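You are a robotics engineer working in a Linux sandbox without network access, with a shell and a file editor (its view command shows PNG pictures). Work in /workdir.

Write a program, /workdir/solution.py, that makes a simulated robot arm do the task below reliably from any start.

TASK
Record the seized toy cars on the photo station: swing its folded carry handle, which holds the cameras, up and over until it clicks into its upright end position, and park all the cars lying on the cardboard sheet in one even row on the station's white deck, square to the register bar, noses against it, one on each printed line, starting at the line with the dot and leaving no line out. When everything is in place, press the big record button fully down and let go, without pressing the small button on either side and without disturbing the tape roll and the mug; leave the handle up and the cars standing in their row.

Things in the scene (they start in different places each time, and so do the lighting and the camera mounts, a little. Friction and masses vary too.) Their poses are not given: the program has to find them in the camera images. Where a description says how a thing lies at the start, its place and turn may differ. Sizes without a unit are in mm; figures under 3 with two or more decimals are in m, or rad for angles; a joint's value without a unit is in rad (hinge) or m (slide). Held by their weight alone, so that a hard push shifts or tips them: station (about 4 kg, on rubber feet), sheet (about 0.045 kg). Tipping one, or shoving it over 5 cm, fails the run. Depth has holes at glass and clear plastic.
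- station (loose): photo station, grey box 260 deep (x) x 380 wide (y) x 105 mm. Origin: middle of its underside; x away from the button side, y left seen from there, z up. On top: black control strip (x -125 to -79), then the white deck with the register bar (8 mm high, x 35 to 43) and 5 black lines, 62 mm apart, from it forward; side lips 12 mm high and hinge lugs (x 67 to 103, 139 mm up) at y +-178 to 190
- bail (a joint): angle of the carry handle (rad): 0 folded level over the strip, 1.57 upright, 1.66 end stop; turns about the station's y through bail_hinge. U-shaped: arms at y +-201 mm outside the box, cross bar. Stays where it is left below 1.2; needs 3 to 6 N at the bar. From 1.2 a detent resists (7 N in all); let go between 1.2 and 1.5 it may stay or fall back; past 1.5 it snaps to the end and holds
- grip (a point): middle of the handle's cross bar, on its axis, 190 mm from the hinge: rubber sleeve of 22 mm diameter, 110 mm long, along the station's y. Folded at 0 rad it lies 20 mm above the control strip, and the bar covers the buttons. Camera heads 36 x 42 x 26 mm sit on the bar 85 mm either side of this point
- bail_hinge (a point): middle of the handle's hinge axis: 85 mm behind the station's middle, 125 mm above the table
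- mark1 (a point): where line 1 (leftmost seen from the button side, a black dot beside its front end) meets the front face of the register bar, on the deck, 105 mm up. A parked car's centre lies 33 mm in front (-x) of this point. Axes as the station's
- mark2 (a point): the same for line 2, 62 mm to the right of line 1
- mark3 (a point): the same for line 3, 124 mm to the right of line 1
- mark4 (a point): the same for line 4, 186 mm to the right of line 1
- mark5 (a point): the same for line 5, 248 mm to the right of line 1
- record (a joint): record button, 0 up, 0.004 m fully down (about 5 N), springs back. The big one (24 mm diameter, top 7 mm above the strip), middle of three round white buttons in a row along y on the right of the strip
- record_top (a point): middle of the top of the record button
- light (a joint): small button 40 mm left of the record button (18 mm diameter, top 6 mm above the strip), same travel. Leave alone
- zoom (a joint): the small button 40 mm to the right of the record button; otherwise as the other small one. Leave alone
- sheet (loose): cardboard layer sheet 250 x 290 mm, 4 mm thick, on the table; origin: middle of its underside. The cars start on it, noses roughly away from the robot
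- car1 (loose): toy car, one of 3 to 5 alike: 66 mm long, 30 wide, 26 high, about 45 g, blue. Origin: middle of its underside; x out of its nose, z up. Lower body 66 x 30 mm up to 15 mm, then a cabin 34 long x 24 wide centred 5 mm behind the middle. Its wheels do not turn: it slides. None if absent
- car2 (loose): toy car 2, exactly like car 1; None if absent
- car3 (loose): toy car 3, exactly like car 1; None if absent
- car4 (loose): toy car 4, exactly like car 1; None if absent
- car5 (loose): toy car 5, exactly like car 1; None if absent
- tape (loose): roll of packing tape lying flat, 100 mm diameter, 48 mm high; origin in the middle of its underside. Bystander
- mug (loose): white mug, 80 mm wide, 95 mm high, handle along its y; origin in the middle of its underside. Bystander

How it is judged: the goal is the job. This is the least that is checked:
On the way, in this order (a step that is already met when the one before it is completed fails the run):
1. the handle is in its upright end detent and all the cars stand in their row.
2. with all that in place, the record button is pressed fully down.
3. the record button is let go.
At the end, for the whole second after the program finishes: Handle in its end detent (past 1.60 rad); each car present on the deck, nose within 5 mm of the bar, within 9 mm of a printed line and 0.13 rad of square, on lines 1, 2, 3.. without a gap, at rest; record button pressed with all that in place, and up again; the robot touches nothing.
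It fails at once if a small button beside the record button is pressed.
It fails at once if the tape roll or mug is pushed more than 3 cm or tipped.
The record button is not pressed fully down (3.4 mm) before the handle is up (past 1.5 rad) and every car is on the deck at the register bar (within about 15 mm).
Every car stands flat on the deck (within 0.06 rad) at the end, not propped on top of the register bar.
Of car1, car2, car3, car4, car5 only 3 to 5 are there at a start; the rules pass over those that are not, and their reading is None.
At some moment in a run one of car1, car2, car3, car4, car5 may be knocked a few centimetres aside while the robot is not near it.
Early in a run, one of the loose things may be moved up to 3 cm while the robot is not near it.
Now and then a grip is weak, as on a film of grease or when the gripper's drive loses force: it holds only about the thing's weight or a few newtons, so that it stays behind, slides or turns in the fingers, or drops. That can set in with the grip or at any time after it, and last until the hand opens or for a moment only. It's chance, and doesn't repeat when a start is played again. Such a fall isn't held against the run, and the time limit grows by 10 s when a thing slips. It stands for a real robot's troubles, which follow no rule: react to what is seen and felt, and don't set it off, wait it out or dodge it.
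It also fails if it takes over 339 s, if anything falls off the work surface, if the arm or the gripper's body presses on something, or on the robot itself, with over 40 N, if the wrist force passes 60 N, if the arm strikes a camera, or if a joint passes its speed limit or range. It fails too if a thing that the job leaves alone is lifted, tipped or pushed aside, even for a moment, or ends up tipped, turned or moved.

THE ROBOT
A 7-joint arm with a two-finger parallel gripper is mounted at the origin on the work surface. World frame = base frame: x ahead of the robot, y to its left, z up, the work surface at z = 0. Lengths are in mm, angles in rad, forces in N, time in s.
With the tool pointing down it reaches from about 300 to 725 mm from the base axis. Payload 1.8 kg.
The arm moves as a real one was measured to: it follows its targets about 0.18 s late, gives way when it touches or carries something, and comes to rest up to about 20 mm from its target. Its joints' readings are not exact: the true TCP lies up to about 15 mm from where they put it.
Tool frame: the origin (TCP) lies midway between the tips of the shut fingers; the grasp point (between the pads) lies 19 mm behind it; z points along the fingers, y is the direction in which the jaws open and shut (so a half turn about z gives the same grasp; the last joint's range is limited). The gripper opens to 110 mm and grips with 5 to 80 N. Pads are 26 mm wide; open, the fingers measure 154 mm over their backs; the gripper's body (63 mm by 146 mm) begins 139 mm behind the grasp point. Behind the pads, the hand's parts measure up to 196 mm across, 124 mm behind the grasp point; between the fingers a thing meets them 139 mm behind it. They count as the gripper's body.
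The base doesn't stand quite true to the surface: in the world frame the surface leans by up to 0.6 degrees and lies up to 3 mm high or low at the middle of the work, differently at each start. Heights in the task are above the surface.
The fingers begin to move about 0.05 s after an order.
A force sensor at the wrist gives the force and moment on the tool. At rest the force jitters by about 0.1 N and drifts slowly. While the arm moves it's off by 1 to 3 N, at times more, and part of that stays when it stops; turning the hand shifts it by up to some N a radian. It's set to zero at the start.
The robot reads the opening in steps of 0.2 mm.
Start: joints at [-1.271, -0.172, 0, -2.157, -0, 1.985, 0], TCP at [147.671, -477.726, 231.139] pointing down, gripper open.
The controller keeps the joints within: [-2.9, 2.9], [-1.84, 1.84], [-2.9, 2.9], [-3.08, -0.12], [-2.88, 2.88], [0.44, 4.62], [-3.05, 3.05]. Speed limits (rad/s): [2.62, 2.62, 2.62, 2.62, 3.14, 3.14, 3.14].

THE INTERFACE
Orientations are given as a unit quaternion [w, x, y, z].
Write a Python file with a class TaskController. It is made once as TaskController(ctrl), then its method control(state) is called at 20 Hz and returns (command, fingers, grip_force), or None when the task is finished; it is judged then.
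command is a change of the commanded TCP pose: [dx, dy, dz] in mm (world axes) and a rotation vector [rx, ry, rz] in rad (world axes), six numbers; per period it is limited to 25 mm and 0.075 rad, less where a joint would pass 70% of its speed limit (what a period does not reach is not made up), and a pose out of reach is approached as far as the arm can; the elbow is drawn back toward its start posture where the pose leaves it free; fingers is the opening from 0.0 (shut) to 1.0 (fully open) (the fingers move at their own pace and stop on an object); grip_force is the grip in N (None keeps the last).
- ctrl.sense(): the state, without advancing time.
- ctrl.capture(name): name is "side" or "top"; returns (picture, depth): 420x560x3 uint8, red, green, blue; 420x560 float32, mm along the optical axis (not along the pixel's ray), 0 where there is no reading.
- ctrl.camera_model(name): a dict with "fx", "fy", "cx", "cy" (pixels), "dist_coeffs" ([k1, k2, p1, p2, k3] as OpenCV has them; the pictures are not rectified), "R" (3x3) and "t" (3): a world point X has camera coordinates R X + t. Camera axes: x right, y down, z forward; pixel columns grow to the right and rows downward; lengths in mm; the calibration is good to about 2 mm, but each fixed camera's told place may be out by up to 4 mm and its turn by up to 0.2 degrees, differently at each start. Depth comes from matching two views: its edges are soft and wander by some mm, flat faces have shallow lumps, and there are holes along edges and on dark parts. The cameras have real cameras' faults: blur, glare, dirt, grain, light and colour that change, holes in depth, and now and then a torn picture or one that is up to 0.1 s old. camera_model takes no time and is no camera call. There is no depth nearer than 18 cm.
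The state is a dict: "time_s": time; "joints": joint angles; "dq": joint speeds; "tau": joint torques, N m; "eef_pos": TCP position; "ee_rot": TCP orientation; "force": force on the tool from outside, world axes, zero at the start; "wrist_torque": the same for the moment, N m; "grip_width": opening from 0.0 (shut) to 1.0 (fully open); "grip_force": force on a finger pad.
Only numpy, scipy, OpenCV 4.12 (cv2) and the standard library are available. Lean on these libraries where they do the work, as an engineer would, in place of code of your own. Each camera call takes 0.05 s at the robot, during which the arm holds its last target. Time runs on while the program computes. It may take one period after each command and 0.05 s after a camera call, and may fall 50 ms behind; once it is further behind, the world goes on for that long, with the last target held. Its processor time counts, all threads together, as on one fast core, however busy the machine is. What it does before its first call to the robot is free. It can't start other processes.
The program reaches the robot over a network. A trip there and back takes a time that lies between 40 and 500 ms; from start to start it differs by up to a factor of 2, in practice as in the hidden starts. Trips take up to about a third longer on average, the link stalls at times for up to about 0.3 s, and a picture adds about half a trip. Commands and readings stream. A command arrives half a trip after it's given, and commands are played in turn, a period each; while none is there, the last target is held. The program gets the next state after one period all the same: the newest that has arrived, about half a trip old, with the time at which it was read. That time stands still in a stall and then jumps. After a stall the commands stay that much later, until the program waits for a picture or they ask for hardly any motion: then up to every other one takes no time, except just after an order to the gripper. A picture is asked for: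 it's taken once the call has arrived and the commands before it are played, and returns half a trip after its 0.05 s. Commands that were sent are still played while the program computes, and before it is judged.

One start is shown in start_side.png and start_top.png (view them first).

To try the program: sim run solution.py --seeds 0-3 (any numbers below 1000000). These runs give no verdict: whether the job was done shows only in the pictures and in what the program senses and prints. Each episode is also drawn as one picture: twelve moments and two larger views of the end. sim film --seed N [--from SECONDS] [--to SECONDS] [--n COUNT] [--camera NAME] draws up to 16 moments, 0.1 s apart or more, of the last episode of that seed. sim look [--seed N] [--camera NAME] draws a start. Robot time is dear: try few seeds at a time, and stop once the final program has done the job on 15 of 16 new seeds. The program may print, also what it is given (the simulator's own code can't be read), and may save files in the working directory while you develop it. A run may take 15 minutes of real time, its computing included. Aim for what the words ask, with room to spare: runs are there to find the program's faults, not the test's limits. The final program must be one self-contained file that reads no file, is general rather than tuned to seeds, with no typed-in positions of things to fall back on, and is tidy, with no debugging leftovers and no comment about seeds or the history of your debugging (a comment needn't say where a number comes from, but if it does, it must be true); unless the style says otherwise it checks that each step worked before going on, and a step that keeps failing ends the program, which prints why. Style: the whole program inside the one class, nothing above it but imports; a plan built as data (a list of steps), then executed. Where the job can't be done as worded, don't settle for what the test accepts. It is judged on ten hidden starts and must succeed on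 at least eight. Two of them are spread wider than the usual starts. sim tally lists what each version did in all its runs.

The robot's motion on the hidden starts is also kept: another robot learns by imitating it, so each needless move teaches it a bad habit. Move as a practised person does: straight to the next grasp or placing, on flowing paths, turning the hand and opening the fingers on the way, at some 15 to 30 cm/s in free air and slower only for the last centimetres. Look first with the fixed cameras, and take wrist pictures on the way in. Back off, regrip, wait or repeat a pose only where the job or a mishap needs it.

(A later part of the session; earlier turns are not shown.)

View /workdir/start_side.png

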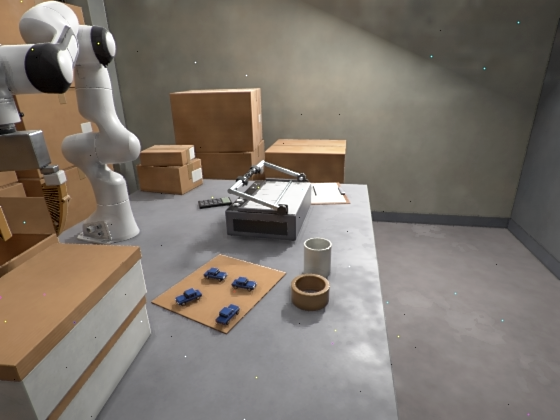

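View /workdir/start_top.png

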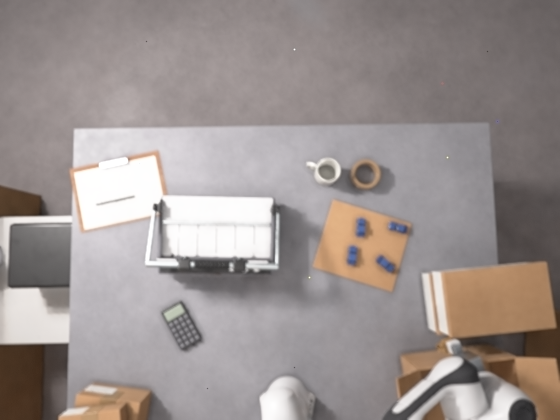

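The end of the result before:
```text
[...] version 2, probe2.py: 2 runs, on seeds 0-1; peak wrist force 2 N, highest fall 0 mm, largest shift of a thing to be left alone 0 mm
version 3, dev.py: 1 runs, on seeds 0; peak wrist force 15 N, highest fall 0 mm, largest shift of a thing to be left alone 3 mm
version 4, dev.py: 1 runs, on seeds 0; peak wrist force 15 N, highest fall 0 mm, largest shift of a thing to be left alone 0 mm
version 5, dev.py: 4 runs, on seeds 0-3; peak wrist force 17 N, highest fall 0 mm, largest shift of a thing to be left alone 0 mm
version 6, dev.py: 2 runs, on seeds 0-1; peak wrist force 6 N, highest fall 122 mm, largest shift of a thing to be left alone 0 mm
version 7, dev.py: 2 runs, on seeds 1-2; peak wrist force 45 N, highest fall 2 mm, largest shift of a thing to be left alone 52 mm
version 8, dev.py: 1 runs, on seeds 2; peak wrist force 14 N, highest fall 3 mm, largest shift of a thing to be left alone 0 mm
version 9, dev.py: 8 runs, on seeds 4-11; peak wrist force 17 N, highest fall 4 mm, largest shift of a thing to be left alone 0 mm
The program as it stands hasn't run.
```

```bash
cd /workdir && cat -n solution.py | sed -n '260,310p;560,800p'
```

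```bash
cd /workdir && cat -n solution.py | sed -n '800,1200p'
```

```bash
cd /workdir && cat lg.py off.py u.py summ.py drop.py
```

```text
   260	        firm = not bumped and (yield from self.close_fingers(meanwhile=partial(self.look, held=car)))
   261	        on_car = abs(self.width() + 2.5 - 2 * self.CAR_HALF[int(move.opening < 66)]) < 7.5
   262	        blocked = move.parks and self.in_the_way(line, held=car)
   263	        if firm and on_car and not blocked:
   264	            along = (self.pose_of(self.state["joints"]) - pose)[:2] @ (np.cos(car.pose[2]), np.sin(car.pose[2]))
   265	            move.grasp = np.add(move.grasp, (0, 0, along))
   266	            self.cars = [other for other in self.cars if other is not car]
   267	            self.row_checked = self.recorded = self.finished = False
   268	            self.departure = [(self.backed_off(40, pose), 150)]
   269	            return None
   270	        yield from self.open_fingers(move.opening)
   271	        self.departure = [(self.backed_off(45), 150)]
   272	        if on_car and not bumped:
   273	            return "another car has come onto the line" if blocked else "the grip on the car was weak"
   274	        car.misses += 1
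   275	        yield from self.search_cars()
   276	        return "the fingers met something on the way down" if bumped else "the car was not between the fingers"
   277	
   278	    def carry(self, above, down):
   279	        """Takes the held car to just over its place. False if it was lost on the way."""
   280	        width = self.width()
   281	        bumped = self.force_over(10)
   282	
   283	        def lost():
   284	            return self.width() < width - 10
   285	
   286	        for _ in range(2):
   287	            stopped = yield from self.move([*self.route_to(above), (down, self.NEAR)], until=lambda: lost() or bumped())
   288	            if not stopped:
   289	                yield from self.settle(until=lambda: lost() or bumped())
   290	            if lost() or np.linalg.norm((self.goal - down)[:2]) < 15:
   291	                break
   292	            yield from self.move([(self.raised(self.goal, 30), self.NEAR)])
   293	        return not lost()
   294	
   295	    def park(self, move, line):
   296	        """Lowers the car onto its line just short of the bar, then slides it up to the bar."""
   297	        ahead, left, _ = self.frame(self.station)[0].T
   298	
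   299	        def over_line(short, height):
   300	            pose = self.grasp_pose(self.slot(line, short), self.DECK + height, move.grasp)
   301	            pose[:3] -= self.side_error * left
   302	            pose[3] = move.goal[3] + self.wrap(pose[3] - move.goal[3])
   303	            return pose
   304	
   305	        if not (yield from self.carry(over_line(17, 34), over_line(9, 3))):
   306	            return (yield from self.after_drop())
   307	        seated = (yield from self.feel(ahead, 40, 2.5, sliding=True)) and (yield from self.feel(self.DOWN, 22, 1.5))
   308	        seated = seated and self.width() > 18
   309	        yield from self.release(self.new_car(self.slot(line), self.DECK, move.car.nose, placed_on=line), 46)
   310	        self.departure = [(self.backed_off(34) - np.r_[6 * ahead, 0, 0, 0], 130)]
   560	        self.goal = np.array(goal, float)
   561	        self.trail.append(self.goal)
   562	        if self.state["time_s"] > self.last_reading:
   563	            self.last_reading = self.state["time_s"]
   564	            self.forces.append(self.state["force"])
   565	            if free:
   566	                self.free_force = np.median(self.forces, axis=0)
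   567	                self.learn_trim()
   568	        self.joints = self.joints_for(self.goal, self.joints)
   569	        self.recent_joints.append(self.joints)
   570	        position, rotation, _ = self.kinematics(self.leading_target())
   571	        shift = position + self.trim[:3] - self.sent[0]
   572	        turn = self.turn_between(self.sent[1], Rotation.from_rotvec(self.trim[3:]).as_matrix() @ rotation)
   573	        shift *= min(1, 24 / (np.linalg.norm(shift) + 1e-9))
   574	        turn *= min(1, 0.074 / (np.linalg.norm(turn) + 1e-9))
   575	        self.sent = self.sent[0] + shift, Rotation.from_rotvec(turn).as_matrix() @ self.sent[1]
   576	        return np.r_[shift, turn], self.opening / self.FULL_OPENING, self.GRIP_FORCE
   577	
   578	    def joints_for(self, pose, joints):
   579	        """Joint readings for a pose near that of the given ones, the elbow drawn back as the robot does."""
   580	        for elbow_pull in (0.05, 0.0):
   581	            position, rotation, jacobian = self.true_hand(joints, self.errors)
   582	            inverse = np.linalg.pinv(jacobian)
   583	            gap = np.r_[pose[:3] - position, self.turn_between(rotation, self.attitude(pose[3:]))]
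   584	            elbow = (np.eye(7) - inverse @ jacobian)[:, 2] * elbow_pull * joints[2]
   585	            joints = joints + np.clip(inverse @ gap - elbow, -0.4, 0.4)
   586	            joints[3] = min(joints[3], -0.6)
   587	        return joints
   588	
   589	    def leading_target(self):
   590	        """The joint target that stretches the arm's springs just enough for the wanted motion."""
   591	        before, joints, after = self.recent_joints
   592	        speed = (after - before) / (2 * self.PERIOD)
   593	        acceleration = (after - 2 * joints + before) / self.PERIOD ** 2
   594	        self.slack = np.clip(self.slack + speed * self.PERIOD / 0.002, -1, 1)
   595	        _, rotation, jacobian = self.kinematics(joints)
   596	        linear = (jacobian[:3] - np.cross(jacobian[3:].T, self.FLANGE_TO_TCP * rotation[:, 2]).T) / 1000
   597	        flange = np.vstack([linear, jacobian[3:]])
   598	        torque = (self.FRICTION * self.slack + self.JOINT_LOAD + self.FLANGE_LOAD * linear[2]
   599	                  + (self.JOINT_DAMPERS + flange.T @ self.FLANGE_DAMPERS @ flange) @ speed
   600	                  + self.FLANGE_MASS * linear.T @ linear @ acceleration)
   601	        return joints + np.linalg.solve(self.JOINT_SPRINGS + flange.T @ self.FLANGE_SPRINGS @ flange, torque)
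   602	
   603	    def learn_trim(self):
   604	        """Integrates the hand's distance from the stretch of path that it should be on by now."""
   605	        scale = np.array([1, 1, 1, 200, 200, 200])
   606	        due = np.array(self.trail)[:7]
   607	        if np.linalg.norm((self.goal - due[0]) * scale) > 130 * len(self.trail) * self.PERIOD:
   608	            return
   609	        pose = self.pose_of(self.state["joints"])
   610	        fine = np.array([np.interp(np.linspace(0, 6, 49), np.arange(7), column) for column in due.T]).T
   611	        nearest = fine[np.linalg.norm((fine - pose) * scale, axis=1).argmin()]
   612	        error = np.r_[nearest[:3] - pose[:3], self.turn_between(self.attitude(pose[3:]), self.attitude(nearest[3:]))]
   613	        self.trim += 0.04 * np.clip(error, -15 / scale, 15 / scale)
   614	
   615	    def move(self, waypoints, opening=None, until=None, free=True):
   616	        """Flows through (pose, speed) waypoints. True if the until test stopped it."""
   617	        poses, times, joints = [self.goal], [0.0], self.joints
   618	        for end, speed in waypoints:
   619	            distance, turn = np.linalg.norm((end - poses[-1]).reshape(2, 3), axis=1)
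   620	            pieces = int(max(distance / 45, turn / 0.25)) + 1
   621	            for pose in np.linspace(poses[-1], end, pieces + 1)[1:]:
   622	                before, joints = joints, self.joints_for(pose, joints)
   623	                poses.append(pose)
   624	                times.append(times[-1] + max(distance / pieces / speed, turn / pieces / self.TURN_RATE,
   625	                                             *np.abs(joints - before) / self.JOINT_RATES, 1e-6))
   626	        poses = np.array(poses)
   627	        clock = np.arange(-0.3, times[-1] + 0.35, self.PERIOD)
   628	        path = np.array([np.interp(clock, times, column) for column in poses.T]).T
   629	        path = convolve1d(path, np.hanning(15) / 7, axis=0, mode="nearest")
   630	        for moment, pose in zip(clock, path):
   631	            if opening is not None and moment > min(0.7, times[-1] / 2):
   632	                self.opening = opening
   633	            yield self.tick(pose, free and moment > 0.3)
   634	            if until and until():
   635	                self.halt()
   636	                return True
   637	        self.goal = poses[-1]
   638	        return False
   639	
   640	    def hold(self, periods, free=True):
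   641	        for _ in range(periods):
   642	            yield self.tick(self.goal, free)
   643	
   644	    def settle(self, until=None):
   645	        """Lets the hand arrive. True if the until test stopped it."""
   646	        for _ in range(self.lag + 12):
   647	            error = self.pose_of(self.state["joints"])[:3] - self.goal[:3]
   648	            if np.linalg.norm(error[:2]) < 4 and abs(error[2]) < 2.5:
   649	                break
   650	            yield self.tick(self.goal)
   651	            if until and until():
   652	                self.halt()
   653	                return True
   654	        return False
   655	
   656	    def force_over(self, limit):
   657	        """A test for the wrist force having changed by more than the limit from now."""
   658	        rest = self.free_force
   659	        return lambda: np.linalg.norm(self.state["force"] - rest) > limit
   660	
   661	    def feel(self, direction, distance, force, sliding=False):
   662	        """Creeps along the direction until it is resisted with the force.
   663	
   664	        Returns the (travel, resistance) readings on the way, or None if nothing is met.
   665	        Sliding, it also sinks until it rests lightly on what is below, and allows for the friction there.
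   666	        """
   667	        direction, readings = np.array(direction, float), []
   668	        for tick in range(int(distance / self.CREEP / self.PERIOD)):
   669	            push = self.state["force"] - self.free_force
   670	            readings.append((self.pose_of(self.state["joints"])[:3] @ direction, -push @ direction))
   671	            if readings[-1][1] > force + sliding * 0.5 * np.clip(push[2], 0, 4):
   672	                return readings
   673	            step = direction - (0, 0, 0.2 * (sliding and push[2] < 1))
   674	            yield self.tick(self.goal + np.r_[step, 0, 0, 0] * self.CREEP * self.PERIOD * min(1, (tick + 1) / 3), free=False)
   675	        return None
   676	
   677	    def width(self):
   678	        return self.state["grip_width"] * self.FULL_OPENING
   679	
   680	    def close_fingers(self, meanwhile=None):
   681	        """Closes the fingers until they stop. False if they hold nothing firmly."""
   682	        start, self.opening = self.width(), 0.0
   683	        yield from self.hold(2, free=False)
   684	        if meanwhile:
   685	            meanwhile()
   686	        width, since = self.width(), self.state["time_s"]
   687	        for _ in range(30):
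   688	            if self.state["grip_force"] > 0.8 * self.GRIP_FORCE and width < start - 2:
   689	                return True
   690	            if abs(self.width() - width) > 0.3:
   691	                width, since = self.width(), self.state["time_s"]
   692	            elif width < start - 2 and self.state["time_s"] > since + 0.2:
   693	                break
   694	            yield self.tick(self.goal, free=False)
   695	        return self.state["grip_force"] > 0.3 * self.GRIP_FORCE
   696	
   697	    def open_fingers(self, opening, meanwhile=None):
   698	        self.opening = opening
   699	        yield from self.hold(1, free=False)
   700	        self.give_way()
   701	        yield from self.hold(2, free=False)
   702	        if meanwhile:
   703	            meanwhile()
   704	        for _ in range(20):
   705	            if self.width() > opening - 6:
   706	                return
   707	            yield self.tick(self.goal, free=False)
   708	
   709	    # ------------------------------------------------------------------ geometry
   710	
   711	    @staticmethod
   712	    def wrap(angle):
   713	        return (angle + np.pi) % (2 * np.pi) - np.pi
   714	
   715	    @staticmethod
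   716	    def attitude(angles):
   717	        return Rotation.from_euler("ZYX", [angles[0], angles[1], angles[2] + np.pi]).as_matrix()
   718	
   719	    @staticmethod
   720	    def turn_between(first, second):
   721	        return Rotation.from_matrix(second @ first.T).as_rotvec()
   722	
   723	    @staticmethod
   724	    def frame(flat):
   725	        """Rotation and origin of a flat pose."""
   726	        cos, sin = np.cos(flat[2]), np.sin(flat[2])
   727	        return np.array([[cos, -sin, 0], [sin, cos, 0], [0, 0, 1]]), np.array([flat[0], flat[1], 0])
   728	
   729	    def from_station(self, points, station=None):
   730	        rotation, origin = self.frame(self.station if station is None else station)
   731	        return np.asarray(points, float) @ rotation.T + origin
   732	
   733	    def to_station(self, points, station=None):
   734	        rotation, origin = self.frame(self.station if station is None else station)
   735	        return (np.asarray(points, float) - origin) @ rotation
   736	
   737	    def kinematics(self, joints):
   738	        """TCP position, rotation and Jacobian in the base frame."""
   739	        frame, frames = np.eye(4), []
   740	        for (a, d, twist), angle in zip(self.LINKS, joints):
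   741	            c, s, ct, st = np.cos(angle), np.sin(angle), 1 - abs(twist), twist
   742	            frame = frame @ [[c, -s, 0, a], [s * ct, c * ct, -st, -d * st], [s * st, c * st, ct, d * ct], [0, 0, 0, 1]]
   743	            frames.append(frame)
   744	        axes, origins = np.array(frames)[:, :3, 2], np.array(frames)[:, :3, 3]
   745	        tcp = origins[-1] + self.TOOL_LENGTH * axes[-1]
   746	        return tcp, frame[:3, :3], np.vstack([np.cross(axes, tcp - origins).T, axes.T])
   747	
   748	    def true_hand(self, joints, errors):
   749	        """As kinematics, but in the scene frame; errors are 7 joint offsets and a shift."""
   750	        position, rotation, jacobian = self.kinematics(joints + errors[:7])
   751	        tilt, offset = self.levelling
   752	        return tilt @ position + offset + errors[7:], tilt @ rotation, jacobian
   753	
   754	    def pose_of(self, joints):
   755	        position, rotation, _ = self.true_hand(joints, self.errors)
   756	        yaw, pitch, roll = Rotation.from_matrix(rotation).as_euler("ZYX")
   757	        return np.r_[position, self.goal[3] + self.wrap(yaw - self.goal[3]), pitch, self.wrap(roll - np.pi)]
   758	
   759	    @staticmethod
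   760	    def solid_distance(beyond):
   761	        """Signed distance to a convex solid from the distances beyond each of its faces."""
   762	        return np.linalg.norm(np.maximum(beyond, 0), axis=1) + np.minimum(beyond.max(axis=1), 0)
   763	
   764	    def box_distance(self, points, middle, half):
   765	        return self.solid_distance(np.abs(points - middle) - half)
   766	
   767	    def hand_distance(self, points, opening):
   768	        """Signed distance from points in the tool frame to the hand as the depth camera shows it."""
   769	        x, y, back = np.abs(points[:, 0]), np.abs(points[:, 1]) - opening / 2, -points[:, 2]
   770	        thickness = np.interp(back, (0, 25, 50, 75, 115), (3.2, 15.1, 25.4, 35.2, 39.8))
   771	        fingers = self.solid_distance(np.c_[x - 11.2, -y, 0.93 * (y - thickness), -back, back - 123])
   772	        mounts = self.box_distance(np.c_[x, y, back], (0, 26.9, 137), (14, 15, 22))
   773	        body = self.box_distance(points, (0, 0, -193.8), (24.5, 73, 35.8))
   774	        return np.minimum.reduce([fingers, mounts, body])
   775	
   776	    # ------------------------------------------------------------------ cameras
   777	
   778	    def shoot(self, name):
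   779	        """A view: the undistorted picture and the scene point behind each pixel (NaN in holes)."""
   780	        picture, depth = self.ctrl.capture(name)
   781	        self.state = self.ctrl.sense()
   782	        if name not in self.cameras:
   783	            self.cameras[name] = self.level_camera(self.ctrl.camera_model(name), depth)
   784	        camera = self.cameras[name]
   785	        smooth = cv2.medianBlur(picture, 3)
   786	        specks = cv2.absdiff(picture, smooth).max(axis=2, keepdims=True) > 60
   787	        picture = cv2.remap(np.where(specks, smooth, picture), *camera.maps, cv2.INTER_LINEAR)
   788	        return SimpleNamespace(camera=camera, picture=picture.astype(np.float32), points=self.cloud(camera, depth))
   789	
   790	    @staticmethod
   791	    def cloud(camera, depth):
   792	        depth = cv2.remap(depth, *camera.maps, cv2.INTER_NEAREST)
   793	        return camera.rays * np.where(depth > 0, depth, np.float32(np.nan))[..., None] + camera.place.astype(np.float32)
   794	
   795	    def level_camera(self, model, depth):
   796	        """The camera's pose, corrected so that the table it sees is the plane z = 0."""
   797	        lens = np.array([[model["fx"], 0, model["cx"]], [0, model["fy"], model["cy"]], [0, 0, 1]])
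   798	        rows, columns = np.indices(depth.shape)
   799	        to_world = np.asarray(model["R"]).T
   800	        camera = SimpleNamespace(
```

```text
   800	        camera = SimpleNamespace(
   801	            maps=cv2.initUndistortRectifyMap(lens, np.asarray(model["dist_coeffs"]), None, lens, depth.shape[::-1], cv2.CV_32FC1),
   802	            rays=np.dstack([columns, rows, np.ones_like(rows)]) @ (to_world @ np.linalg.inv(lens)).T,
   803	            place=-to_world @ model["t"])
   804	        points = self.cloud(camera, depth)[::3, ::3].reshape(-1, 3)
   805	        points = points[(np.abs(points - (530, 0, 0)) < (330, 520, 30)).all(axis=1)]
   806	        design, inliers = np.c_[points[:, :2] - (500, 0), np.ones(len(points))], slice(None)
   807	        for limit in (12, 7, 5, 4, 4, 4):
   808	            plane = np.linalg.lstsq(design[inliers], points[inliers, 2], rcond=None)[0]
   809	            inliers = np.abs(points[:, 2] - design @ plane) < limit
   810	        tilt = Rotation.from_rotvec([-plane[1], plane[0], 0]).as_matrix()
   811	        camera.levelling = tilt, (500, 0, 0) - tilt @ (500, 0, plane[2])
   812	        camera.rays = (camera.rays @ tilt.T).astype(np.float32)
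   813	        camera.place = tilt @ camera.place + camera.levelling[1]
   814	        camera.projection = lens @ (tilt @ to_world).T
   815	        return camera
   816	
   817	    def plan_view(self, view, image, flat, height, xs, ys):
   818	        """Resamples an image of the view on a level grid (rows xs, columns ys) in a flat pose's frame."""
   819	        rotation, origin = self.frame(flat)
   820	        corner = rotation @ (xs[0], ys[0], height) + origin - view.camera.place
   821	        grid = np.c_[rotation[:, 1] * (ys[1] - ys[0]), rotation[:, 0] * (xs[1] - xs[0]), corner]
   822	        return cv2.warpPerspective(image, view.camera.projection @ grid, (len(ys), len(xs)),
   823	                                   flags=cv2.INTER_LINEAR | cv2.WARP_INVERSE_MAP)
   824	
   825	    def survey(self):
   826	        """The first look, with both cameras. False if the scene is not as it should be."""
   827	        for _ in range(4):
   828	            top = self.top_view()
   829	            asked = self.state["time_s"]
   830	            side = self.shoot("side")
   831	            self.lag = int(np.clip(np.ceil(((self.state["time_s"] - asked - 0.05) / 1.5) / self.PERIOD) + 1, 3, 12))
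   832	            self.levelling = top.camera.levelling
   833	            self.station = self.find_station(top, np.array([550.0, 100.0, 0.0]), 450, 0.6)
   834	            self.station = self.align_deck(top, self.station, edge=False)
   835	            disagreement = self.station - self.fit_station(side, self.station)
   836	            self.handle = self.find_handle(top)
   837	            self.cars = [self.new_car(car.pose, car.base, car.nose) for car in self.find_cars(top)
   838	                         if car.base == self.SHEET and not car.on_side]
   839	            self.car_count = len(self.cars)
   840	            if 3 <= self.car_count <= 5 and self.handle is not None and np.linalg.norm(disagreement[:2]) < 20:
   841	                side.camera.place[:2] += disagreement[:2]
   842	                self.sheet_middle = np.mean([car.pose[:2] for car in self.cars], axis=0)
   843	                self.clutter = [self.find_clutter(top)]
   844	                return True
   845	        return False
   846	
   847	    def top_view(self):
   848	        """A top view with each pixel's height, its blueness above its surroundings and whether the arm or the handle hides it."""
   849	        view = self.shoot("top")
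   850	        heights = np.nan_to_num(view.points[..., 2], nan=-1000)
   851	        holes = heights == -1000
   852	        view.height = np.where(holes, cv2.medianBlur(cv2.dilate(heights, np.ones((3, 3))), 3), heights)
   853	        view.hidden = cv2.dilate((cv2.medianBlur(view.height, 3) > 165).astype(np.uint8), np.ones((5, 5))) > 0
   854	        red, green, blue = cv2.split(cv2.GaussianBlur(view.picture, (0, 0), 0.7))
   855	        view.grey = view.picture.mean(axis=2)
   856	        tint = (blue - red) / (red + green + blue + 20)
   857	        neutral = np.median(tint[::4, ::4][np.abs(view.height[::4, ::4]) < 3]) - 0.04
   858	        surround = cv2.morphologyEx(cv2.GaussianBlur(tint, (0, 0), 1.5), cv2.MORPH_OPEN, np.ones((25, 25)))
   859	        view.blue = tint - np.maximum(surround, np.float32(neutral))
   860	        return view
   861	
   862	    def look(self, side=False, held=None, remember=True):
   863	        """Brings what is known of the station, the handle, the buttons and the cars up to date."""
   864	        top = self.top_view()
   865	        deck = self.plan_view(top, top.hidden.astype(np.float32), self.station, self.DECK,
   866	                              np.arange(-125, 30, 5.0), np.arange(-180, 181, 5.0))
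   867	        if deck.mean() < 0.3 and self.handle_is_up():
   868	            station = self.align_deck(top, self.find_station(top, self.station, 260, 0.12), edge=True)
   869	            moved = np.abs(station - self.station).max() > 2.5 or self.button is None
   870	            self.station = station if moved else (station + self.station) / 2
   871	            self.find_button(top)
   872	        handle = self.find_handle(self.shoot("side") if side else top)
   873	        if handle is not None and (side or not remember):
   874	            self.handle = handle
   875	        self.track_cars(top, held, remember)
   876	        self.clutter[1:] = [self.find_clutter(top)]
   877	        self.trail.extend([self.goal] * len(self.trail))
   878	
   879	    def sight_hand(self, track_station=False):
   880	        """Fits the hand in the side camera's depth, and so learns the errors of the joint readings."""
   881	        view = self.shoot("side")
   882	        joints, opening = np.array(self.state["joints"]), self.width()
   883	        if track_station:
   884	            station = self.fit_station(view, self.station)
   885	            if np.linalg.norm(station[:2] - self.station[:2]) > 5:
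   886	                self.station = station
   887	        errors, root = self.errors, np.linalg.cholesky(self.error_information).T
   888	        cloud = view.points.reshape(-1, 3)
   889	        cloud = cloud[np.linalg.norm(cloud - self.backed_off(110)[:3], axis=1) < 190]
   890	
   891	        def in_tool_frame(points, errors):
   892	            position, rotation, _ = self.true_hand(joints, errors)
   893	            return (points - position) @ rotation
   894	
   895	        def residuals(errors, points, softness):
   896	            distance = self.hand_distance(in_tool_frame(points, errors), opening)
   897	            robust = np.sign(distance) * softness * np.sqrt(np.log1p((distance / softness) ** 2))
   898	            return np.r_[robust * 4 / np.sqrt(len(points)), root @ (errors - self.errors)]
   899	
   900	        for margin, softness, count in ((30, 8.0, 250), (10, 2.5, 900)):
   901	            local = in_tool_frame(cloud, errors)
   902	            below_wrist = (local[:, 2] > -218) | ((np.abs(local[:, 1]) > 42) & (local[:, 2] > -240))
   903	            points = cloud[(self.hand_distance(local, opening) < margin) & (local[:, 2] < 8) & below_wrist]
   904	            if len(points) < 200:
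   905	                return
   906	            fit = least_squares(residuals, errors, args=(points[::len(points) // count + 1], softness),
   907	                                x_scale=np.r_[[0.005] * 7, [3] * 3], ftol=1e-3, max_nfev=10)
   908	            errors = fit.x
   909	        self.errors, self.error_information = fit.x, fit.jac.T @ fit.jac
   910	        self.hand_seen_at.append(self.goal[:3])
   911	        self.restart_from(self.joints)
   912	
   913	    # ------------------------------------------------------------------ finding things
   914	
   915	    def find_station(self, view, guess, reach, turn):
   916	        """The pose near the guess at which the station's outline covers the most that is deck high."""
   917	        score = ((view.height > 60) & (view.height < 140)).astype(np.float32) - (view.height <= 60)
   918	        best = guess
   919	        for step, yaws, span in ((5.0, np.arange(-turn, turn + 0.01, 0.04), reach), (2.0, np.arange(-0.03, 0.031, 0.01), 210)):
   920	            axis, results = np.arange(-span, span + 1, step), []
   921	            for yaw in best[2] + yaws:
   922	                flat = np.r_[best[:2], yaw]
   923	                size = (2 * self.BOX_HALF[::-1] / step).astype(int) + 1
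   924	                cover = cv2.boxFilter(self.plan_view(view, score, flat, self.DECK, axis, axis), -1, tuple(size),
   925	                                      borderType=cv2.BORDER_CONSTANT)
   926	                _, value, _, (column, row) = cv2.minMaxLoc(cover)
   927	                results.append((value, *self.from_station([axis[row], axis[column], 0], flat)[:2], yaw))
   928	            best = np.array(max(results)[1:])
   929	        return best
   930	
   931	    def align_deck(self, view, station, edge):
   932	        """Refines the station's pose on the printed lines and, if edge, on the black strip's border."""
   933	        clear = np.where(view.hidden | (cv2.dilate(view.blue, np.ones((5, 5))) > 0.05), np.float32(np.nan), view.grey)
   934	        xs, ys, shifts = np.arange(-100, 29, 1.0), np.arange(-160, 161, 1.0), np.arange(-10, 11)
   935	        results = []
   936	        for yaw in station[2] + np.arange(-0.03, 0.031, 0.005):
   937	            flat = np.r_[station[:2], yaw]
   938	            patch = self.plan_view(view, clear, flat, self.DECK, xs, ys)
   939	            deck = patch[xs > self.DECK_EDGE + 12]
   940	            dips = np.minimum(np.roll(deck, 7, axis=1), np.roll(deck, -7, axis=1)) - deck
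   941	            dips = gaussian_filter1d(np.nan_to_num(dips).clip(-5, 40).mean(axis=0), 1.2)
   942	            lines = dips[(self.LINES - ys[0]).astype(int) + shifts[:, None]].mean(axis=1)
   943	            steps = np.nan_to_num(np.roll(patch, -3, axis=0) - np.roll(patch, 3, axis=0)).mean(axis=1)
   944	            border = steps[int(self.DECK_EDGE - xs[0]) + shifts]
   945	            shift = [self.peak(shifts, border) if edge else 0, self.peak(shifts, lines), 0]
   946	            results.append((lines.max() + edge * border.max(), *self.from_station(shift, flat)[:2], yaw))
   947	        return np.array(max(results)[1:])
   948	
   949	    @staticmethod
   950	    def peak(places, values):
   951	        """Where the values are highest, between samples."""
   952	        weights = np.maximum(values - (0.7 * values.max() + 0.3 * values.min()), 0) + 1e-9
   953	        return weights @ places / weights.sum()
   954	
   955	    def fit_station(self, view, guess):
   956	        """The station's pose from its walls in the side camera's depth."""
   957	        cloud = view.points.reshape(-1, 3)
   958	        cloud = cloud[(cloud[:, 2] > 20) & (cloud[:, 2] < self.DECK - 15)]
   959	        station = guess
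   960	        for margin, softness in ((45, 8.0), (10, 2.5)):
   961	            walls = cloud[(np.abs(self.to_station(cloud, station)[:, :2]) < self.BOX_HALF + margin).all(axis=1)]
   962	            if len(walls) < 100:
   963	                return guess
   964	            walls = walls[::len(walls) // 800 + 1]
   965	            station = least_squares(lambda flat: self.box_distance(self.to_station(walls, flat)[:, :2], 0, self.BOX_HALF),
   966	                                    station, x_scale=(1, 1, 0.005), loss="cauchy", f_scale=softness, ftol=1e-4).x
   967	        return station
   968	
   969	    def find_handle(self, view):
   970	        """The handle's angle from the points on its cross bar's bare ends and on its arms, or None."""
   971	        keep = (view.points[..., 2] > self.DECK + 14) & (view.points[..., 2] < 345)
   972	        rays = view.camera.rays[keep]
   973	        x, y, z = self.to_station(view.points[keep] + 6 * rays / np.linalg.norm(rays, axis=1, keepdims=True)).T
   974	        radius = np.hypot(x - self.HINGE_X, z - self.HINGE_Z)
   975	        bar = (np.abs(radius - self.HANDLE_RADIUS) < 14) & (np.abs(np.abs(y) - 160) < 45)
   976	        arms = (np.abs(np.abs(y) - self.HANDLE_ARM_Y) < 12) & (radius > 120) & (radius < self.HANDLE_RADIUS)
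   977	        angles = np.arctan2(z - self.HINGE_Z, self.HINGE_X - x)[bar | arms]
   978	        grid = np.arange(0, self.HANDLE_STOP + 0.03, 0.02)
   979	        near = np.abs(angles - grid[:, None]) < 0.06
   980	        if near.sum(axis=1).max() < 40:
   981	            return None
   982	        return float(np.clip(np.median(angles[near[near.sum(axis=1).argmax()]]), 0, self.HANDLE_STOP))
   983	
   984	    def find_button(self, view):
   985	        """Finds the three white buttons on the right of the strip; the middle one is record."""
   986	        xs, ys = np.arange(-126, -77, 1.0), np.arange(-180, 1, 1.0)
   987	        patch = self.plan_view(view, view.grey, self.station, self.DECK + 7, xs, ys)
   988	        hidden = self.plan_view(view, view.hidden.astype(np.float32), self.station, self.DECK + 7, xs, ys)
   989	        pattern = np.zeros((33, 113), np.float32)
   990	        for column, radius in ((16, 9), (56, 12), (96, 9)):
   991	            cv2.circle(pattern, (column, 16), radius, 1, -1)
   992	        match = cv2.matchTemplate(patch, cv2.GaussianBlur(pattern, (0, 0), 3), cv2.TM_CCOEFF_NORMED)
   993	        _, likeness, _, (column, row) = cv2.minMaxLoc(match)
   994	        if likeness > 0.75 and not hidden[row:row + 33, column:column + 113].any():
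   995	            self.button = np.array([xs[row + 16], ys[column + 56]])
   996	
   997	    def find_clutter(self, view):
   998	        """Points on whatever stands on the table besides the station, the cars and the arm."""
   999	        arm = cv2.dilate((view.height > 260).astype(np.uint8), np.ones((13, 13))) > 0
  1000	        points = view.points[(view.points[..., 2] > 38) & ~arm]
  1001	        beside = (np.abs(self.to_station(points)[:, :2]) > self.BOX_HALF + (20, 35)).any(axis=1)
  1002	        return points[beside & (np.linalg.norm(points[:, :2] - self.sheet_middle, axis=1) < 380)]
  1003	
  1004	    @staticmethod
  1005	    def new_car(pose, base, nose, upright=True, placed_on=None):
  1006	        """A car: its flat pose, the height it stands on, and the evidence that the heading is its nose's.
  1007	
  1008	        For a car on its side the heading is the one that has the roof on the left.
  1009	        """
  1010	        return SimpleNamespace(pose=pose, base=base, nose=nose, upright=upright, on_side=False, placed_on=placed_on,
  1011	                               size=np.inf, looks=1, misses=0)
  1012	
  1013	    def find_cars(self, view):
  1014	        """The cars that are wholly in sight."""
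  1015	        peak = cv2.dilate(cv2.GaussianBlur(view.blue, (0, 0), 1), np.ones((11, 11)))
  1016	        height = cv2.blur(view.height, (5, 5))
  1017	        raised = (height > 6) & (height < 50) | (height > self.DECK + 2)
  1018	        blue = (view.blue > 0.5 * peak) & (peak > 0.055) & raised & ~view.hidden
  1019	        count, labels, stats, _ = cv2.connectedComponentsWithStats(blue.astype(np.uint8))
  1020	        cut_off = set(labels[cv2.dilate(view.hidden.astype(np.uint8), np.ones((3, 3))) > 0])
  1021	        cars = []
  1022	        for label in range(1, count):
  1023	            if label in cut_off or not 25 < stats[label, cv2.CC_STAT_AREA] < 1200:
  1024	                continue
  1025	            blob = labels == label
  1026	            top = np.median(view.height[blob])
  1027	            base = self.DECK if top > 75 else self.SHEET
  1028	            rays = view.camera.rays[blob]
  1029	            spots = view.camera.place + rays * (base + 17 - view.camera.place[2]) / rays[:, 2:]
  1030	            if 7 < top - base < 45 and 220 < np.hypot(*spots.mean(axis=0)[:2]) < 900:
  1031	                cars += [self.describe_car(view, pose, base, group, np.median(peak[blob]))
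  1032	                         for pose, group in self.split_cars(spots)]
  1033	        return cars
  1034	
  1035	    def describe_car(self, view, pose, base, spots, blueness):
  1036	        """Tells nose from tail by the dark windscreen ahead of the bright roof, and sees if the car has tumbled.
  1037	
  1038	        On its side a car's blue patch is small and bulges at the cabin; on its roof it shows no windscreen.
  1039	        """
  1040	        along, across, _ = self.to_station(spots, pose).T
  1041	        bulge = -np.polyfit(along / 30, across, 2)[0]
  1042	        if along.std() < 13 or (abs(bulge) > 2.2 and across.std() < 6.2):
  1043	            car = self.new_car(pose + (0, 0, np.pi * (bulge < 0)), base, 0.0, upright=False)
  1044	            car.on_side = True
  1045	        else:
  1046	            xs = np.arange(-24, 25, 1.0)
  1047	            profile = self.plan_view(view, view.picture, pose, base + 22, xs, np.arange(-7, 8, 1.0))[..., 2].mean(axis=1)
  1048	            weights = np.interp(np.abs(xs), (0, 4, 11, 16, 21, 24), (0, 0, -1, 0, 0.8, 0.5)) * np.sign(xs)
  1049	            nose = profile @ weights / profile.mean() * 0.2 / blueness
  1050	            car = self.new_car(pose + (0, 0, np.pi * (nose < 0)), base, abs(nose), upright=abs(nose) > self.WINDSCREEN)
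  1051	        car.size = len(spots) * blueness
  1052	        return car
  1053	
  1054	    def split_cars(self, spots):
  1055	        """The (flat pose, spots) of each of the one or more touching cars that cover the spots."""
  1056	        def pose_of(group):
  1057	            axis = np.linalg.eigh(np.cov(group[:, :2].T))[1][:, 1]
  1058	            return np.r_[group[:, :2].mean(axis=0), np.arctan2(axis[1], axis[0])]
  1059	
  1060	        def outside(cars):
  1061	            return np.array([self.box_distance(self.to_station(spots, pose)[:, :2], 0, self.CAR_HALF) for pose, _ in cars])
  1062	
  1063	        best = [(pose_of(spots), spots)]
  1064	        for count in (2, 3):
  1065	            if np.mean(outside(best).min(axis=0) > 3) < 0.06 or len(spots) < 50 * count:
  1066	                break
  1067	            trials = []
  1068	            for angle in np.arange(0, np.pi, np.pi / 6):
  1069	                owner = np.argsort(np.argsort(spots @ (np.cos(angle), np.sin(angle), 0))) * count // len(spots)
  1070	                for _ in range(6):
  1071	                    if np.bincount(owner, minlength=count).min() < 25:
  1072	                        break
  1073	                    cars = [(pose_of(spots[owner == index]), spots[owner == index]) for index in range(count)]
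  1074	                    owner = outside(cars).argmin(axis=0)
  1075	                trials.append(cars)
  1076	            best = min(trials, key=lambda cars: np.maximum(outside(cars).min(axis=0) + 2, 0).sum())
  1077	        return best
  1078	
  1079	    def track_cars(self, view, held, remember):
  1080	        """Merges the cars in sight with the known ones; with remember, hidden ones are taken to have stayed."""
  1081	        seen = sorted(self.find_cars(view), key=lambda car: -car.size)
  1082	        known = [car for car in self.cars if car is not held]
  1083	        if held:
  1084	            seen = [held] + [car for car in seen if np.linalg.norm(car.pose[:2] - held.pose[:2]) > 25]
  1085	        for car in seen:
  1086	            gaps = [np.linalg.norm(old.pose[:2] - car.pose[:2]) for old in known]
  1087	            if car is not held and min(gaps, default=np.inf) < 25:
  1088	                self.inherit(car, known.pop(int(np.argmin(gaps))))
  1089	        hidden, axis = view.hidden.astype(np.float32), np.arange(-44, 45, 4.0)
  1090	        unseen = [old for old in known
  1091	                  if remember and self.plan_view(view, hidden, old.pose, old.base + 17, axis, axis[4:-4]).any()]
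  1092	        self.cars = ([car for car in seen if not car.on_side] + unseen + [car for car in seen if car.on_side])[:self.car_count]
  1093	
  1094	    def inherit(self, car, old):
  1095	        """Hands what was known of a car on to its new sighting, and learns from where a placed car ended up."""
  1096	        car.misses = old.misses
  1097	        agreement = np.cos(car.pose[2] - old.pose[2])
  1098	        if abs(agreement) < 0.95 or np.linalg.norm(old.pose[:2] - car.pose[:2]) > 14:
  1099	            return
  1100	        car.looks = old.looks + 1
  1101	        if not (car.on_side or old.on_side):
  1102	            weight = min(old.looks, 3)
  1103	            nose = (car.nose + weight * old.nose * np.sign(agreement)) / (1 + weight)
  1104	            car.pose[2] += np.pi * (nose < 0)
  1105	            car.nose, car.upright = abs(nose), old.upright or abs(nose) > self.WINDSCREEN
  1106	        if old.placed_on is not None:
  1107	            self.placings_seen += 1
  1108	            self.side_error += self.slot_error(car, old.placed_on)[1] / min(self.placings_seen + 0.3, 2.5)
```

```text
from u import *
import sys
def load(i):
    f=open(f'runs/{i}.pkl','rb');o=[]
    while 1:
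        try:
            e=pickle.load(f)
            if e[0]=='cap' and e[2][1].dtype==np.uint16:e=(*e[:2],(e[2][0],e[2][1].astype(np.float32)/10),e[3])
            o.append(e)
        except Exception: return o
if __name__=='__main__':
    np.set_printoptions(precision=1)
    L=load(sys.argv[1]);a,b=(map(float,sys.argv[2:4]) if len(sys.argv)>2 else (0,0));k=int(sys.argv[4]) if len(sys.argv)>4 else 1;n=0
    for e in L:
        if e[0]=='say' and (b==0 or a<e[1]<b):print(f'{e[1]:.1f}',e[2])
        if e[0]=='tick' and a<e[2]['time_s']<b:
            n+=1
            if n%k==0:print(f"{e[2]['time_s']:.2f} {e[1]:7.7}",e[3][:3],(e[4]-e[3])*[1,1,1,100,100,100],'F',e[2]['force'],'w',round(e[2]['grip_width']*110,1),round(e[2]['grip_force'],1),e[5][:3])
from u import *
import importlib,solution,time,glob
class Fake:
    def __init__(s,d): s.d=d;s.i={'top':0,'side':0};s.t=0
    def capture(s,n): s.t+=.25;s.i[n]+=1;return s.d[n][(s.i[n]-1)%len(s.d[n])]
    def camera_model(s,n): return s.d[n+'_m']
    def sense(s): return dict(s.d['st'],time_s=s.t)
if __name__=='__main__':
  for k in range(8):
    d=pickle.load(open(f'data/p{k}.pkl','rb'));c=solution.TaskController(Fake(d));c.state=d['st']
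    t=time.process_time();ok=c.survey();t=time.process_time()-t
    side=c.shoot('side');print(k,ok,round(t,2),c.station*[1,1,100],c.fit_station(side,c.station)*[1,1,100],c.handle,c.find_handle(side),c.lag)
    for i in range(3):
        t=time.process_time();top=c.top_view();s=c.find_station(top,c.station,260,.12);s2=c.align_deck(top,s,True);cars=c.find_cars(top)
        print('   ',(s-c.station)*[1,1,100],(s2-c.station)*[1,1,100],[(int(np.degrees(c.wrap(x.pose[2]))),round(x.nose,2)) for x in cars],round(time.process_time()-t,3))
    c.cameras={};s=c.shoot('side');print('    shift',(c.station-c.fit_station(s,c.station))*[1,1,100])
import pickle,cv2,numpy as np
def cloud(dep,m):
    v,u=np.mgrid[:420,:560]
    K=np.array([[m['fx'],0,m['cx']],[0,m['fy'],m['cy']],[0,0,1]])
    n=cv2.undistortPoints(np.stack([u,v],-1).reshape(-1,1,2).astype(float),K,m['dist_coeffs']).reshape(420,560,2)
    P=np.dstack([n,np.ones((420,560))])*dep[...,None]
    X=(P-m['t'])@m['R']; X[dep==0]=np.nan
    return X
def col(z,a,b):
    im=cv2.applyColorMap(np.clip(np.nan_to_num((z-a)/(b-a))*255,0,255).astype(np.uint8),cv2.COLORMAP_TURBO); im[np.isnan(z)]=0
    return im
def up(im,k): return cv2.resize(im,None,fx=k,fy=k,interpolation=cv2.INTER_CUBIC)
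def upn(im,k): return cv2.resize(im,None,fx=k,fy=k,interpolation=cv2.INTER_NEAREST)
from scipy.spatial.transform import Rotation as Ro
DH=[(0,333,0),(0,0,-1),(0,316,1),(82.5,0,1),(-82.5,384,-1),(0,0,1),(88,0,1)]
def fk(q):
    T=np.eye(4);Ts=[]
    for (a,d,al),t in zip(DH,q):
        al*=np.pi/2;c,s,ca,sa=np.cos(t),np.sin(t),np.cos(al),np.sin(al)
        T=T@np.array([[c,-s,0,a],[s*ca,c*ca,-sa,-d*sa],[s*sa,c*sa,ca,d*ca],[0,0,0,1]]);Ts.append(T)
    return Ts
def rot(st): return Ro.from_quat(np.roll(st['ee_rot'],-1)).as_matrix()
def proj(X,m): return cv2.projectPoints(np.asarray(X,float).reshape(-1,1,3),cv2.Rodrigues(m['R'])[0],m['t'],np.array([[m['fx'],0,m['cx']],[0,m['fy'],m['cy']],[0,0,1]]),m['dist_coeffs'])[0][:,0]
np.set_printoptions(suppress=True,precision=2,linewidth=170)
def plane(X):
    P=X.reshape(-1,3);P=P[(abs(P[:,2])<30)&(P[:,0]>200)&(P[:,0]<850)&(abs(P[:,1])<500)]
    A=np.c_[P[:,0]-500,P[:,1],np.ones(len(P))];k=np.ones(len(P),bool)
    for th in(12,7,5,5,5):
        c=np.linalg.lstsq(A[k],P[k,2],rcond=None)[0];r=P[:,2]-A@c;k=abs(r)<th
    return c,r[k].std()
def level(X):
    c,_=plane(X);return c
def hz(c,x,y): return c[0]*(x-500)+c[1]*y+c[2]
def ortho(im,m,c,p,yaw,z,xs,ys):
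    a,b=np.meshgrid(xs,ys,indexing='ij')
    x=p[0]+a*np.cos(yaw)-b*np.sin(yaw);y=p[1]+a*np.sin(yaw)+b*np.cos(yaw)
    uv=proj(np.dstack([x,y,hz(c,x,y)+z]),m).reshape(a.shape+(2,)).astype(np.float32)
    return cv2.remap(im,uv,None,cv2.INTER_CUBIC)
Q0=np.array([-1.271,-0.172,0,-2.157,0,1.985,0])
def kin(q):
    Ts=fk(q);R=Ts[-1][:3,:3];p=Ts[-1][:3,3]+R[:,2]*348.3
    z=np.array([T[:3,2] for T in Ts]);o=np.array([T[:3,3] for T in Ts])
    return p,R,np.vstack([np.cross(z,p-o).T,z.T])
from lg import *
import re
for i in sys.argv[1:]:
    L=load(i);S=[e for e in L if e[0]=='say'];print('==',i,S[0][2][:60])
    weak=[e[2]['time_s'] for e in L if e[0]=='tick' and e[1] in('move','feel','settle') and e[6]==0 and e[2]['grip_force']<18]
    if weak: print('   weak',round(weak[0],1),round(weak[-1],1),len(weak))
    print('   sight',[e[2].split('] [')[0][6:] for e in S if e[2].startswith('sight')])
    print('   picks',[e[2].split(') ')[-1] if 'True' in e[2] and ' 54 ' in e[2] else e[2] for e in S if e[2].startswith('pick')])
    print('   feel',[re.findall(r'\[(.*?)\]',e[2])[1] for e in S if e[2].startswith('feel')][::2])
    print('   end',[e[2] for e in S if e[2].startswith('look')][-1])

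_T=TaskController
class TaskController(_T):
    def make_plan(s):
        s.k=0;p=super().make_plan()
        return p[:1]+[("tip",lambda:s.k>=3,s.tip,9)]+p[1:]
    def tip(s):
        if s.k in(0,2): car=min([c for c in s.cars if c.upright],key=lambda c:np.hypot(*c.pose[:2]))
        else:
            car=min(s.cars,key=lambda c:np.linalg.norm(c.pose[:2]-s.last))
            if np.cos(car.pose[2]+1.3)<0: car.pose[2]+=np.pi
        s.k+=1;car.upright=False;s.RIGHTING_LEANS=(.45,-.72) if s.k!=2 else (.3,-.58)
        m=min(s.moves_for(car,0),key=lambda m:m.cost)
        if not (yield from s.pick(m,0)): yield from s.set_out(m)
        s.RIGHTING_LEANS=_T.RIGHTING_LEANS
    def open_fingers(s,*a,**k):
        s.last=s.goal[:2];yield from super().open_fingers(*a,**k)
```

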